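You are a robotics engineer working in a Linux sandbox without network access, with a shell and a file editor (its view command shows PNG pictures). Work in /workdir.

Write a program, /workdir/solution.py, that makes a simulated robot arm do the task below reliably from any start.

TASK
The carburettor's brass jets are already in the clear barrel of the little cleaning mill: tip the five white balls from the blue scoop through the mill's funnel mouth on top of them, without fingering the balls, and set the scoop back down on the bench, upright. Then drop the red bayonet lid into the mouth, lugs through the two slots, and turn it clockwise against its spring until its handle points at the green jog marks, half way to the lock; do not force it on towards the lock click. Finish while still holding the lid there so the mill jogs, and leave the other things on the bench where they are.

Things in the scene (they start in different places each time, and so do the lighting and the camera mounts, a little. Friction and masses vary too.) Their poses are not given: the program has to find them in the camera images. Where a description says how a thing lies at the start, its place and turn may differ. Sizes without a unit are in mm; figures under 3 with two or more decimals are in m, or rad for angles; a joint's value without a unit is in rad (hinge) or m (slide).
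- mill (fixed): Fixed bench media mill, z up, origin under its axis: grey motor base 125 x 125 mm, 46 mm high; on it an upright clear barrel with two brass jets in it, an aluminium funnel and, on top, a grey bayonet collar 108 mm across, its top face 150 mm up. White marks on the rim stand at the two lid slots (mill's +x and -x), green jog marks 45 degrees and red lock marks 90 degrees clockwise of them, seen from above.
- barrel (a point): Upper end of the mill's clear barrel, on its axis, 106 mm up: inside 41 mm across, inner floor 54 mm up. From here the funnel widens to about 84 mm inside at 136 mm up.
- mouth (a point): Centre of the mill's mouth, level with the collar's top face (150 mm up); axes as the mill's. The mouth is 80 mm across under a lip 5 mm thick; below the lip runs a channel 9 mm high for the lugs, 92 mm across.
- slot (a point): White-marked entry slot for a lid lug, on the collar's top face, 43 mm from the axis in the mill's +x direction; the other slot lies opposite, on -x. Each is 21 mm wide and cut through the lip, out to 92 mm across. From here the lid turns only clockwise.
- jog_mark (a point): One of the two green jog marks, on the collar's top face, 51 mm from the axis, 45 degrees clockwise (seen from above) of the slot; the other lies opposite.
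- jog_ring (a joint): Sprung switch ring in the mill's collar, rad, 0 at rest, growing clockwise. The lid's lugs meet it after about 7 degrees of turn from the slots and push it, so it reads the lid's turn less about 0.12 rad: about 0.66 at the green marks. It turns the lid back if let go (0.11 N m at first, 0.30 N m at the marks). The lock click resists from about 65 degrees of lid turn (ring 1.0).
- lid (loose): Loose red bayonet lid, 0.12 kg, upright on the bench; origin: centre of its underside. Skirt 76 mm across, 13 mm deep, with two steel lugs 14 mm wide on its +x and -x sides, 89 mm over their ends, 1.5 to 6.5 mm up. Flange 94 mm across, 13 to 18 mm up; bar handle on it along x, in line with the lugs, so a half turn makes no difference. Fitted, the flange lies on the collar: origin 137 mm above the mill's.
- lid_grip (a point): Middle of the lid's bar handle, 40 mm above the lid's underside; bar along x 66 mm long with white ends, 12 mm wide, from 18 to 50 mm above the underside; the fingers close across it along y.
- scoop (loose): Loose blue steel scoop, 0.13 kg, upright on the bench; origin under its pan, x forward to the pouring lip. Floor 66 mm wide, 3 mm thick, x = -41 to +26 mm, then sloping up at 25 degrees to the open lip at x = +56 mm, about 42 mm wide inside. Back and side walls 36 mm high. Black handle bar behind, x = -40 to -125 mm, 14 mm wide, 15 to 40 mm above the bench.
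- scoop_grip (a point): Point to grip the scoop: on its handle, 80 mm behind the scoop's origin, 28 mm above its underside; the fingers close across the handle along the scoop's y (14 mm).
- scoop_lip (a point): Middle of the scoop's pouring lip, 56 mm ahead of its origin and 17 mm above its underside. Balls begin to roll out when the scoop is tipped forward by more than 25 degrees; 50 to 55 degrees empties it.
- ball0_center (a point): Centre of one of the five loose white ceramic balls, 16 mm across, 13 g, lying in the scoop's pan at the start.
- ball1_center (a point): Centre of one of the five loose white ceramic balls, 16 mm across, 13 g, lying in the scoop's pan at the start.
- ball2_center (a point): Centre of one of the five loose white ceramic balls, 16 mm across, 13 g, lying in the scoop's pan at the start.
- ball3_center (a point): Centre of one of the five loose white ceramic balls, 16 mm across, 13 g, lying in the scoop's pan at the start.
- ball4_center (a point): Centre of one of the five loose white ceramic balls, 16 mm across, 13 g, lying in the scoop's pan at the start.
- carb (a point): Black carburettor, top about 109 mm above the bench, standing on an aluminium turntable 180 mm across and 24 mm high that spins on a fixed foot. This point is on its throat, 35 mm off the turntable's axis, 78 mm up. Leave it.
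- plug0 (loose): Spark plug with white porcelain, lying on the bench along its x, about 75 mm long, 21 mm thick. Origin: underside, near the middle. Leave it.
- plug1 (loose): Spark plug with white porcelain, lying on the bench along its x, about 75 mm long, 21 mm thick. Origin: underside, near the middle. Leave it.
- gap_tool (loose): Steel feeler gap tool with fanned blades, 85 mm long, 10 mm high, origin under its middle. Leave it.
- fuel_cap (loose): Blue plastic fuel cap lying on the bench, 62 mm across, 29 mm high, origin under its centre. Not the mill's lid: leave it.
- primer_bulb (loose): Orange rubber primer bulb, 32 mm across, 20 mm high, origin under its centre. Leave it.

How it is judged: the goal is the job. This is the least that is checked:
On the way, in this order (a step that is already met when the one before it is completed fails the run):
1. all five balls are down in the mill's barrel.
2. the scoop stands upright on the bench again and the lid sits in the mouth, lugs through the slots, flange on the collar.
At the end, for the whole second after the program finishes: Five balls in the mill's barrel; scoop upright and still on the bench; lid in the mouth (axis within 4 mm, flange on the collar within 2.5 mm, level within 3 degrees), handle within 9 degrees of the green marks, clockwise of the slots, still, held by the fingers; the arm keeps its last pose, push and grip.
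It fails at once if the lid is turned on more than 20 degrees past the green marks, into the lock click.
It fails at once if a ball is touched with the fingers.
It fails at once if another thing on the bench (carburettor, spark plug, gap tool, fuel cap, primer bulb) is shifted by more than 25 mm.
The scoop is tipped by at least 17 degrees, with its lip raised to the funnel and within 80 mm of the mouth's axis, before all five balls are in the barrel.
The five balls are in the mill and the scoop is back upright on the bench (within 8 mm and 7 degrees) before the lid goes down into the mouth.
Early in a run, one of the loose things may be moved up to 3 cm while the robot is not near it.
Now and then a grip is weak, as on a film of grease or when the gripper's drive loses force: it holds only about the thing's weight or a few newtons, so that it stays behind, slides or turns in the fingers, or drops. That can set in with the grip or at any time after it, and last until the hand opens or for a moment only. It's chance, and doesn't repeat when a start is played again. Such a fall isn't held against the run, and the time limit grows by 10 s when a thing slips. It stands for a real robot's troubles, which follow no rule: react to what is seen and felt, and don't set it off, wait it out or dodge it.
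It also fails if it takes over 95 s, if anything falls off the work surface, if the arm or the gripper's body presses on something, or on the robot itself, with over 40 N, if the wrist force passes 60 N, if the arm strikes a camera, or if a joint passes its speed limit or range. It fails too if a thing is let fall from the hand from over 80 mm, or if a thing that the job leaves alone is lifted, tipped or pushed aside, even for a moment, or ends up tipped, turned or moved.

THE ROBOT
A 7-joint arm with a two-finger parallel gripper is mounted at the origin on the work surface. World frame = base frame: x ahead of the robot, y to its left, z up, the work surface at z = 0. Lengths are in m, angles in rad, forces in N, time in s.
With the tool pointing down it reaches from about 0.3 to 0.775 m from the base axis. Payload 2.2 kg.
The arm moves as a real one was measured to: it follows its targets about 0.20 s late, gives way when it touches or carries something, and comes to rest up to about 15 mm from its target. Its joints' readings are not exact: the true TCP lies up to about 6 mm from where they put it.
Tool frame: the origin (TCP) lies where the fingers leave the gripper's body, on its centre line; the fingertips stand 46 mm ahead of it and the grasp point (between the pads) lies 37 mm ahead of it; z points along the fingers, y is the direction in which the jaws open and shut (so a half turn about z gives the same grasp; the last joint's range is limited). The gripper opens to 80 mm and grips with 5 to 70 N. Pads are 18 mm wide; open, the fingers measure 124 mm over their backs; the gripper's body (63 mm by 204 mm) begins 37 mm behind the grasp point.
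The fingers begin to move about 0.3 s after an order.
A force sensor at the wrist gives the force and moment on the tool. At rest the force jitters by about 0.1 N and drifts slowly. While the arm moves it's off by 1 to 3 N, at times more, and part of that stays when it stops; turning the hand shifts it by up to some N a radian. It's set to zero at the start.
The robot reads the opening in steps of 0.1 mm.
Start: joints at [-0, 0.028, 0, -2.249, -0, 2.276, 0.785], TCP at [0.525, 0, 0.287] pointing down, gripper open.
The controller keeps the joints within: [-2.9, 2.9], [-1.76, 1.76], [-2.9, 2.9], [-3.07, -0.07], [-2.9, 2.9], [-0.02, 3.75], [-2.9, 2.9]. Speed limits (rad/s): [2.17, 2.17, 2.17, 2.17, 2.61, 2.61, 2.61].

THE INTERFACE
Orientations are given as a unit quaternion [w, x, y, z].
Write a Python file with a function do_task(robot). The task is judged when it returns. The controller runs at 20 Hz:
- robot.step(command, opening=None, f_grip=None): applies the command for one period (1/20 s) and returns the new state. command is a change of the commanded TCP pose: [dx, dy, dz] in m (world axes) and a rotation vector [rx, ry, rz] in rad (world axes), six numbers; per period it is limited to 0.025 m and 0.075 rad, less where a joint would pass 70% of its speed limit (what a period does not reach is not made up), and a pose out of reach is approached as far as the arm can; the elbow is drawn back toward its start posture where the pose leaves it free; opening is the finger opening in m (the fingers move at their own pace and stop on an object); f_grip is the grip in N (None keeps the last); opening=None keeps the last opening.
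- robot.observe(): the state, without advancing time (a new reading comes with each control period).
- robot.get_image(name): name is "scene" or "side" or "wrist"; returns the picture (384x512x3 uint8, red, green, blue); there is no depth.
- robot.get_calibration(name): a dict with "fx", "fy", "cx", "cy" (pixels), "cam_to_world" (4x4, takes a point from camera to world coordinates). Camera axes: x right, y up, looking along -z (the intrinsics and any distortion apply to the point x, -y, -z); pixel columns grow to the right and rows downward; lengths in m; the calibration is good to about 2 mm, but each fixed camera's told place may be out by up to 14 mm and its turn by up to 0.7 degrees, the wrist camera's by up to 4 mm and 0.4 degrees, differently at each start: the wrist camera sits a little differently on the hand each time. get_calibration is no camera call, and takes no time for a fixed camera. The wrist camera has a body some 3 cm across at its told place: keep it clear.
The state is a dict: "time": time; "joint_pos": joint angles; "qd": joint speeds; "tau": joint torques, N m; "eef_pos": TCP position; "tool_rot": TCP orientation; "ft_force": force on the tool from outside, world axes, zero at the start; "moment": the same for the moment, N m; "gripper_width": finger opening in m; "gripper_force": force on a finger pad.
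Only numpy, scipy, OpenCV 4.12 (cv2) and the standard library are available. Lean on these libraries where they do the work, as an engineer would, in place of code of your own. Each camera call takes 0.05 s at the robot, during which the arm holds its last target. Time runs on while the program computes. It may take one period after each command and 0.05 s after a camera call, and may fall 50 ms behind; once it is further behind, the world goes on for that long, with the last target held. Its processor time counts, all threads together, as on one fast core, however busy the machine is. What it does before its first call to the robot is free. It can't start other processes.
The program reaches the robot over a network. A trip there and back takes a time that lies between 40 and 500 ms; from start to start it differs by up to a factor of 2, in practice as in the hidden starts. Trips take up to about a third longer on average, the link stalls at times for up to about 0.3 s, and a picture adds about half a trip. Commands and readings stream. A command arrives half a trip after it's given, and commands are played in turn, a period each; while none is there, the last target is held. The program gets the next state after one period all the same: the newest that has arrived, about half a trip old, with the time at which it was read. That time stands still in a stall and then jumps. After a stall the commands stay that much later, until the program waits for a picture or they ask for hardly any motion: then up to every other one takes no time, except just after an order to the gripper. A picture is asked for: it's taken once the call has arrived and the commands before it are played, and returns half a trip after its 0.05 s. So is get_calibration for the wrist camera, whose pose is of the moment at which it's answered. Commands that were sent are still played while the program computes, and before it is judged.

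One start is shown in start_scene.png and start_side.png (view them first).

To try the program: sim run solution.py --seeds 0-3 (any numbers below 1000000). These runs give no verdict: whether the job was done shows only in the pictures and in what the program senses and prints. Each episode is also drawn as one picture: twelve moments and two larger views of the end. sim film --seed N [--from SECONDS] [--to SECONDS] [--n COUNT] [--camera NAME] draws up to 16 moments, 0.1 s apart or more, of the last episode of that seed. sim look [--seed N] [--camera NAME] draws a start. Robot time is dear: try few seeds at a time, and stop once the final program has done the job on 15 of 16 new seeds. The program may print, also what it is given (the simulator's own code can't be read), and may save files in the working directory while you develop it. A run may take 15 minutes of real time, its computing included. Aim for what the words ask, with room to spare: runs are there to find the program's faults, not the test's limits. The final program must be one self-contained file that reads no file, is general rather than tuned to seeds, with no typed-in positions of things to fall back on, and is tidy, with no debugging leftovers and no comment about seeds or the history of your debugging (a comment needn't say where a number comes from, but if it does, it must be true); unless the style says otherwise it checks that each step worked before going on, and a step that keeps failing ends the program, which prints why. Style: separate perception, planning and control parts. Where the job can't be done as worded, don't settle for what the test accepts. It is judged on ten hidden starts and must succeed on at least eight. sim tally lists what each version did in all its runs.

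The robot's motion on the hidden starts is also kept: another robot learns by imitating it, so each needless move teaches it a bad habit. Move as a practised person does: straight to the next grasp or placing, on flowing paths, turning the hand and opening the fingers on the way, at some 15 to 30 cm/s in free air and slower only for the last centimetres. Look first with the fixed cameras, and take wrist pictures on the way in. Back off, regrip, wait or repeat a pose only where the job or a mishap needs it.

```bash
cd /workdir; ls -la; sim --help; nproc; python3 -c "import cv2,scipy,numpy;print(cv2.__version__,scipy.__version__,numpy.__version__)"
```

View /workdir/start_scene.png

View /workdir/start_side.png

```text
total 580
drwxr-xr-x  3 agent agent   4096 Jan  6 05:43 .
drwxr-xr-x 23 root  root    4096 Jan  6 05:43 ..
drwxr-xr-x  2 agent agent   4096 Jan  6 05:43 pics
-rw-r--r--  1 agent agent 299276 Jan  1  1970 start_scene.png
-rw-r--r--  1 agent agent 275496 Jan  1  1970 start_side.png
usage: sim [-h] {run,look,film,tally} ...

positional arguments:
  {run,look,film,tally}

options:
  -h, --help            show this help message and exit
4
4.12.0 1.16.1 2.3.5
```

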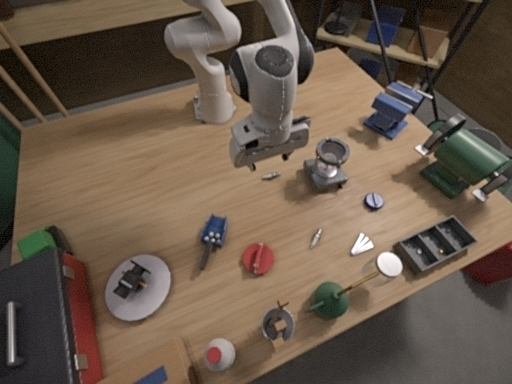

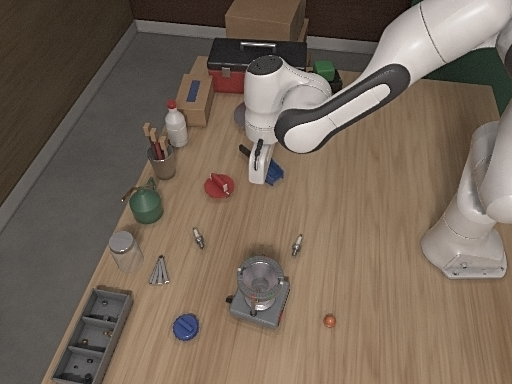

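```bash
cd /workdir; ls pics; for c in run look film tally; do sim $c --help; done; for s in 0 1 2 3; do sim look --seed $s; done; ls pics
```

```text
usage: sim run [-h] [--seeds SEEDS] [--film] program

positional arguments:
  program

options:
  -h, --help     show this help message and exit
  --seeds SEEDS
  --film
usage: sim look [-h] [--seed SEED] [--camera CAMERA]

options:
  -h, --help       show this help message and exit
  --seed SEED
  --camera CAMERA
usage: sim film [-h] [--seed SEED] [--from START] [--to STOP] [--n N]
                [--camera CAMERA]

options:
  -h, --help       show this help message and exit
  --seed SEED
  --from START
  --to STOP
  --n N
  --camera CAMERA
usage: sim tally [-h] [program]

positional arguments:
  program

options:
  -h, --help  show this help message and exit
picture: /workdir/pics/look_1.png
picture: /workdir/pics/look_2.png
picture: /workdir/pics/look_3.png
picture: /workdir/pics/look_4.png
look_1.png
look_2.png
look_3.png
look_4.png
```

```bash
cd /workdir; python3 -c "
import cv2
for i in range(1,5): print(cv2.imread(f'pics/look_{i}.png').shape)"; sim look --seed 0 --camera wrist; sim look --seed 0 --camera side
```

View /workdir/pics/look_1.png

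```text
(384, 512, 3)
(384, 512, 3)
(384, 512, 3)
(384, 512, 3)
picture: /workdir/pics/look_5.png
picture: /workdir/pics/look_6.png
```

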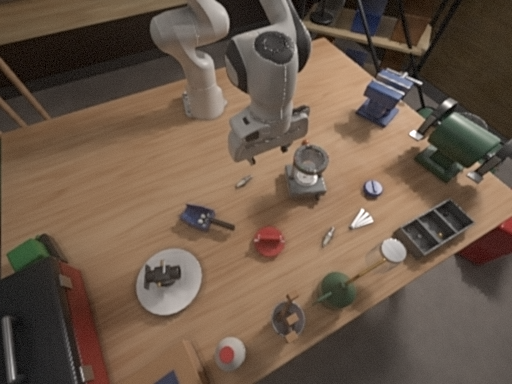

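```bash
cd /workdir; for s in 4 5 6 7 8 9 10 11; do sim look --seed $s; done; python3 -c "
import cv2,numpy as np
ims=[cv2.imread(f'pics/look_{i}.png') for i in [1,2,3,4,7,8,9,10,11,12,13,14]]
cv2.imwrite('m.png',np.vstack([np.hstack(ims[i*3:i*3+3]) for i in range(4)]))"
```

View /workdir/m.png

View /workdir/pics/look_5.png

```text
picture: /workdir/pics/look_7.png
picture: /workdir/pics/look_8.png
picture: /workdir/pics/look_9.png
picture: /workdir/pics/look_10.png
picture: /workdir/pics/look_11.png
picture: /workdir/pics/look_12.png
picture: /workdir/pics/look_13.png
picture: /workdir/pics/look_14.png
```

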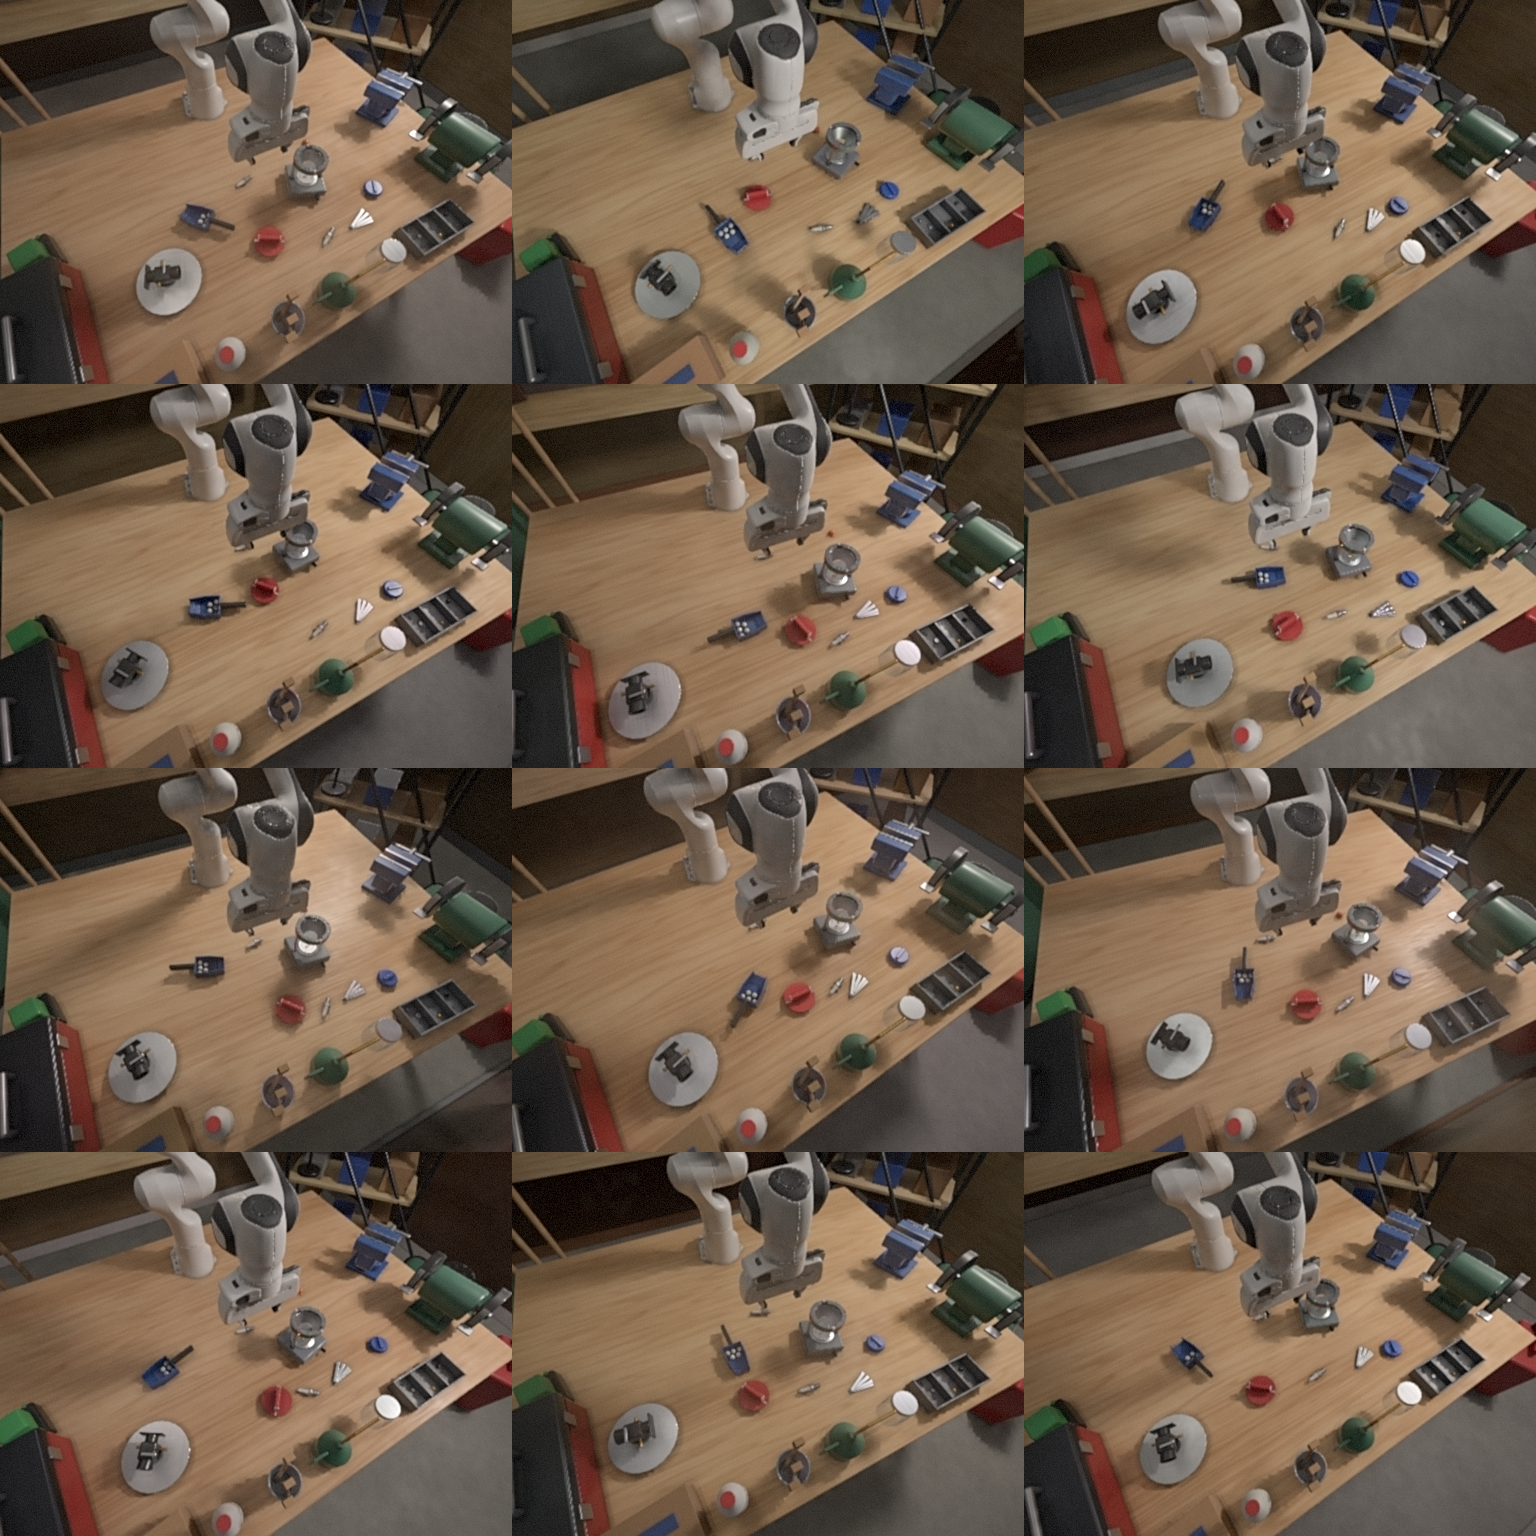

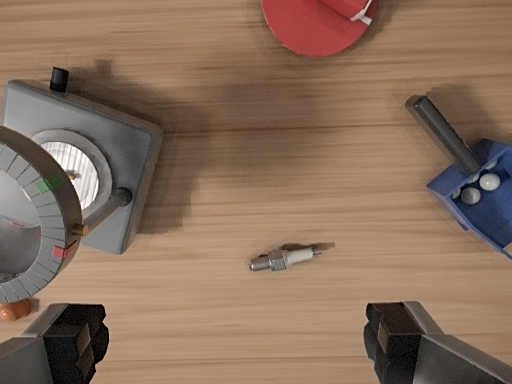

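```bash
cd /workdir; mkdir -p data; cat > probe.py <<'E'
import numpy as np, pickle, time, os
from scipy.spatial.transform import Rotation as R
def do_task(robot):
    D={'shots':[], 'log':[]}
    def shot(n):
        im=robot.get_image(n); s0=robot.observe(); c=robot.get_calibration(n); s=robot.observe()
        D['shots'].append((n,im,c,s)); print(n,s0['time'],s['time'])
    print(robot.observe())
    for n in ['scene','side','wrist']:
        shot(n); print(D['shots'][-1][2])
    s=robot.observe(); p=np.array(s['eef_pos']); 
    def go(q,T,rot=(0,0,0),wait=14):
        nonlocal p
        q=np.array(q); n=int(T*20); p0=p.copy(); a0=0
        for i in range(1,n+1+wait):
            u=min(1,i/n); a=u**3*(10-15*u+6*u*u)
            pn=p0+(q-p0)*a
            s=robot.step(np.r_[pn-p,np.array(rot)*(a-a0)]); p=pn;a0=a
            D['log'].append((p.copy(),s))
        print('cmd',q,'at',np.round(s['eef_pos'],4),np.round(s['tool_rot'],4),np.round(s['ft_force'],2))
    go([0.48,0.17,0.30],1.2); shot('wrist')
    go([0.53,0.0,0.22],1.4); shot('wrist')
    go([0.48,-0.14,0.22],1.2); shot('wrist'); shot('scene'); shot('side')
    k=len([f for f in os.listdir('data') if f.startswith('p')])
    pickle.dump(D,open(f'data/p{int(abs(D["shots"][0][2]["cam_to_world"][0][3])*1e6)}.pkl','wb'))
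E
time sim run probe.py --seeds 0-2; ls data pics
```

```text
seed 0: ran (9.14 s)
  peaks (forces smoothed over 0.04 s; joint_speed as a share of its limit): {'wrist_N': 1.23, 'joint_speed': 0.21}
  printed:
    {'time': 0.0, 'joint_pos': array([-1.30186889e-04,  2.81553451e-02,  1.57912044e-04, -2.24865114e+00,
           -8.20629434e-08,  2.27617821e+00,  7.85457263e-01]), 'qd': array([-0.00164432, -0.0006057 , -0.00145042, -0.00014773,  0.00070579,
            0.00258449,  0.00012179]), 'tau': array([-5.15886175e-03, -2.92567838e+01,  2.68295684e-02,  2.09263940e+01,
            4.74923450e-01,  2.27771609e+00,  5.22650865e-02]), 'eef_pos': array([5.24988056e-01, 1.47202803e-05, 2.87135617e-01]), 'tool_rot': array([-2.17769941e-06,  9.99999951e-01, -1.62694610e-05, -3.14137949e-04]), 'ft_force': array([0., 0., 0.]), 'moment': array([-0.00152784, -0.00098826, -0.00229811]), 'gripper_force': 0.0, 'gripper_width': 0.080465}
    scene 0.1417 0.1417
    {'fx': 254.7926057511187, 'fy': 254.7926057511187, 'cx': 254.60196192596854, 'cy': 191.16167256736765, 'cam_to_world': array([[ 0.46498472, -0.75203868,  0.46714776,  0.88637632],
           [ 0.88528665,  0.39047902, -0.25257413, -0.23624415],
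           [ 0.00753411,  0.53100279,  0.84733658,  0.76926547],
           [ 0.        ,  0.        ,  0.        ,  1.        ]])}
    side 0.375 0.375
    {'fx': 405.70028301655105, 'fy': 405.70028301655105, 'cx': 254.41701439563204, 'cy': 194.60396697264434, 'cam_to_world': array([[-0.98871105,  0.11962007, -0.09023026,  0.42839822],
           [-0.14980186, -0.77653874,  0.61200244,  0.67619065],
           [ 0.00314048,  0.61861023,  0.78569174,  1.01393506],
           [ 0.        ,  0.        ,  0.        ,  1.        ]])}
    wrist 0.5583 0.6333
    {'fx': 345.66240837979217, 'fy': 345.66240837979217, 'cx': 253.5451376106471, 'cy': 201.72973659865855, 'cam_to_world': array([[ 1.10792017e-03,  9.50186734e-01,  3.11679231e-01,
             5.92146555e-01],
           [-9.99999104e-01,  8.18497792e-04,  1.05940148e-03,
            -6.99450797e-03],
           [ 7.51520467e-04, -3.11680125e-01,  9.50186789e-01,
             3.33618775e-01],
           [ 0.00000000e+00,  0.00000000e+00,  0.00000000e+00,
             1.00000000e+00]])}
    cmd [0.48 0.17 0.3 ] at [0.486  0.1696 0.2955] [1.0e-04 1.0e+00 6.3e-03 2.7e-03] [-0.42  0.14 -0.49]
    wrist 2.7583 2.85
    cmd [0.53 0.   0.22] at [ 5.240e-01 -3.000e-04  2.198e-01] [ 0.0046  1.     -0.0067 -0.0053] [-0.19  0.11 -0.16]
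    wrist 5.15 5.2333
    cmd [ 0.48 -0.14  0.22] at [ 0.4836 -0.1408  0.2159] [ 0.0039  0.9999 -0.0052 -0.0104] [-0.29  0.3  -0.15]
    wrist 7.3417 7.425
    scene 7.6083 7.6083
    side 7.8 7.8
seed 1: ran (9.79 s)
  peaks (forces smoothed over 0.04 s; joint_speed as a share of its limit): {'wrist_N': 1.23, 'joint_speed': 0.21}
  printed:
    {'time': 0.0, 'joint_pos': array([-9.35387246e-05,  2.81889313e-02,  1.06802922e-04, -2.24868762e+00,
            1.02705931e-05,  2.27627514e+00,  7.85384825e-01]), 'qd': array([-1.40606346e-03, -6.06231939e-07,  1.65814448e-03,  1.26180836e-03,
            9.10315194e-04,  1.34773283e-03,  5.88588780e-04]), 'tau': array([-4.45430700e-03, -2.92515413e+01,  2.93498565e-02,  2.09326347e+01,
            4.79593453e-01,  2.27972960e+00,  5.21830022e-02]), 'eef_pos': array([5.24990179e-01, 7.84609570e-06, 2.87110687e-01]), 'tool_rot': array([-5.41348020e-06,  9.99999955e-01,  9.37127253e-06, -3.00702522e-04]), 'ft_force': array([0., 0., 0.]), 'moment': array([ 0.0022678 , -0.00518863,  0.00153511]), 'gripper_force': 0.0, 'gripper_width': 0.080465}
    scene 0.1833 0.1833
    {'fx': 254.7926057511187, 'fy': 254.7926057511187, 'cx': 254.60196192596854, 'cy': 191.16167256736765, 'cam_to_world': array([[ 0.47868962, -0.77062075,  0.42071356,  0.87398809],
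           [ 0.87797084,  0.42278949, -0.22453562, -0.2131593 ],
           [-0.00484146,  0.47685711,  0.87896749,  0.76204184],
           [ 0.        ,  0.        ,  0.        ,  1.        ]])}
    side 0.4 0.4
    {'fx': 405.70028301655105, 'fy': 405.70028301655105, 'cx': 254.41701439563204, 'cy': 194.60396697264434, 'cam_to_world': array([[-0.9945728 ,  0.08251381, -0.06337529,  0.4450996 ],
           [-0.10402416, -0.77702232,  0.62081823,  0.67279388],
           [ 0.00198206,  0.62404149,  0.78138869,  1.01071898],
           [ 0.        ,  0.        ,  0.        ,  1.        ]])}
    wrist 0.6333 0.7917
    {'fx': 345.66240837979217, 'fy': 345.66240837979217, 'cx': 253.5451376106471, 'cy': 201.72973659865855, 'cam_to_world': array([[ 1.10763332e-03,  9.50186765e-01,  3.11679136e-01,
             5.92146356e-01],
           [-9.99999104e-01,  8.18284705e-04,  1.05913098e-03,
            -6.99679778e-03],
           [ 7.51329967e-04, -3.11680030e-01,  9.50186821e-01,
             3.33619664e-01],
           [ 0.00000000e+00,  0.00000000e+00,  0.00000000e+00,
             1.00000000e+00]])}
    cmd [0.48 0.17 0.3 ] at [0.486  0.1696 0.2955] [1.0e-04 1.0e+00 6.4e-03 2.7e-03] [-0.01  0.44 -0.12]
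    wrist 2.9667 3.1
    cmd [0.53 0.   0.22] at [0.5239 0.     0.2199] [ 0.0045  1.     -0.0066 -0.0053] [0.06 0.18 0.4 ]
    wrist 5.4917 5.6333
    cmd [ 0.48 -0.14  0.22] at [ 0.4836 -0.1409  0.2159] [ 0.004   0.9999 -0.0052 -0.0105] [-0.29  0.02  0.19]
    wrist 7.8083 7.9417
    scene 8.175 8.175
    side 8.425 8.425
seed 2: ran (9.5 s)
  peaks (forces smoothed over 0.04 s; joint_speed as a share of its limit): {'wrist_N': 1.18, 'joint_speed': 0.21}
  printed:
    {'time': 0.0, 'joint_pos': array([-4.42103609e-05,  2.81901857e-02,  1.30373539e-04, -2.24865456e+00,
           -2.96017304e-05,  2.27630455e+00,  7.85409249e-01]), 'qd': array([ 1.00069126e-03,  6.49478453e-04,  8.75393115e-04, -1.33556365e-03,
            7.09179127e-04,  5.16371211e-04,  8.49358260e-05]), 'tau': array([-5.25343947e-03, -2.92563534e+01,  2.15144413e-02,  2.09263368e+01,
            4.76359704e-01,  2.27807189e+00,  4.65944328e-02]), 'eef_pos': array([5.25007091e-01, 4.31681610e-05, 2.87126949e-01]), 'tool_rot': array([ 9.44094016e-06,  9.99999962e-01,  4.65353426e-05, -2.70097504e-04]), 'ft_force': array([0., 0., 0.]), 'moment': array([ 0.00057114,  0.00297967, -0.00162284]), 'gripper_force': 0.0, 'gripper_width': 0.080465}
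    scene 0.225 0.225
    {'fx': 254.7926057511187, 'fy': 254.7926057511187, 'cx': 254.60196192596854, 'cy': 191.16167256736765, 'cam_to_world': array([[ 0.48438109, -0.75801281,  0.43679691,  0.85633384],
           [ 0.87472647,  0.41099751, -0.25677743, -0.20356028],
           [ 0.01511814,  0.50645595,  0.86213329,  0.75585974],
           [ 0.        ,  0.        ,  0.        ,  1.        ]])}
    side 0.425 0.425
    {'fx': 405.70028301655105, 'fy': 405.70028301655105, 'cx': 254.41701439563204, 'cy': 194.60396697264434, 'cam_to_world': array([[-0.98672379,  0.13006109, -0.09726395,  0.43231197],
           [-0.16233704, -0.77223158,  0.61425164,  0.68863232],
           [ 0.00477995,  0.62188624,  0.783093  ,  1.02025631],
           [ 0.        ,  0.        ,  0.        ,  1.        ]])}
    wrist 0.6417 0.7417
    {'fx': 345.66240837979217, 'fy': 345.66240837979217, 'cx': 253.5451376106471, 'cy': 201.72973659865855, 'cam_to_world': array([[ 1.10748788e-03,  9.50186707e-01,  3.11679316e-01,
             5.92146709e-01],
           [-9.99999104e-01,  8.18134049e-04,  1.05912320e-03,
            -6.99660770e-03],
           [ 7.51369326e-04, -3.11680209e-01,  9.50186762e-01,
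             3.33619127e-01],
           [ 0.00000000e+00,  0.00000000e+00,  0.00000000e+00,
             1.00000000e+00]])}
    cmd [0.48 0.17 0.3 ] at [0.4861 0.1695 0.2956] [1.0e-04 1.0e+00 6.3e-03 2.7e-03] [-0.   -0.17 -0.14]
    wrist 2.8417 2.9583
    cmd [0.53 0.   0.22] at [ 5.240e-01 -3.000e-04  2.198e-01] [ 0.0046  1.     -0.0067 -0.0053] [ 0.21 -0.08  0.06]
    wrist 5.3917 5.4833
    cmd [ 0.48 -0.14  0.22] at [ 0.4836 -0.1409  0.216 ] [ 0.0039  0.9999 -0.0052 -0.0103] [-0.35  0.03  0.11]
    wrist 7.5833 7.7333
    scene 7.95 7.95
    side 8.1583 8.1583
seed 0 drawn, picture: /workdir/pics/film_3_0.png
seed 1 drawn, picture: /workdir/pics/film_3_1.png
seed 2 drawn, picture: /workdir/pics/film_3_2.png
3 run
data:
p856333.pkl
p873988.pkl
p886376.pkl

pics:
film_3_0.png
film_3_1.png
film_3_2.png
look_1.png
look_10.png
look_11.png
look_12.png
look_13.png
look_14.png
look_2.png
look_3.png
look_4.png
look_5.png
look_6.png
look_7.png
look_8.png
look_9.png

real	0m16.780s
user	0m0.058s
sys	0m0.004s
```

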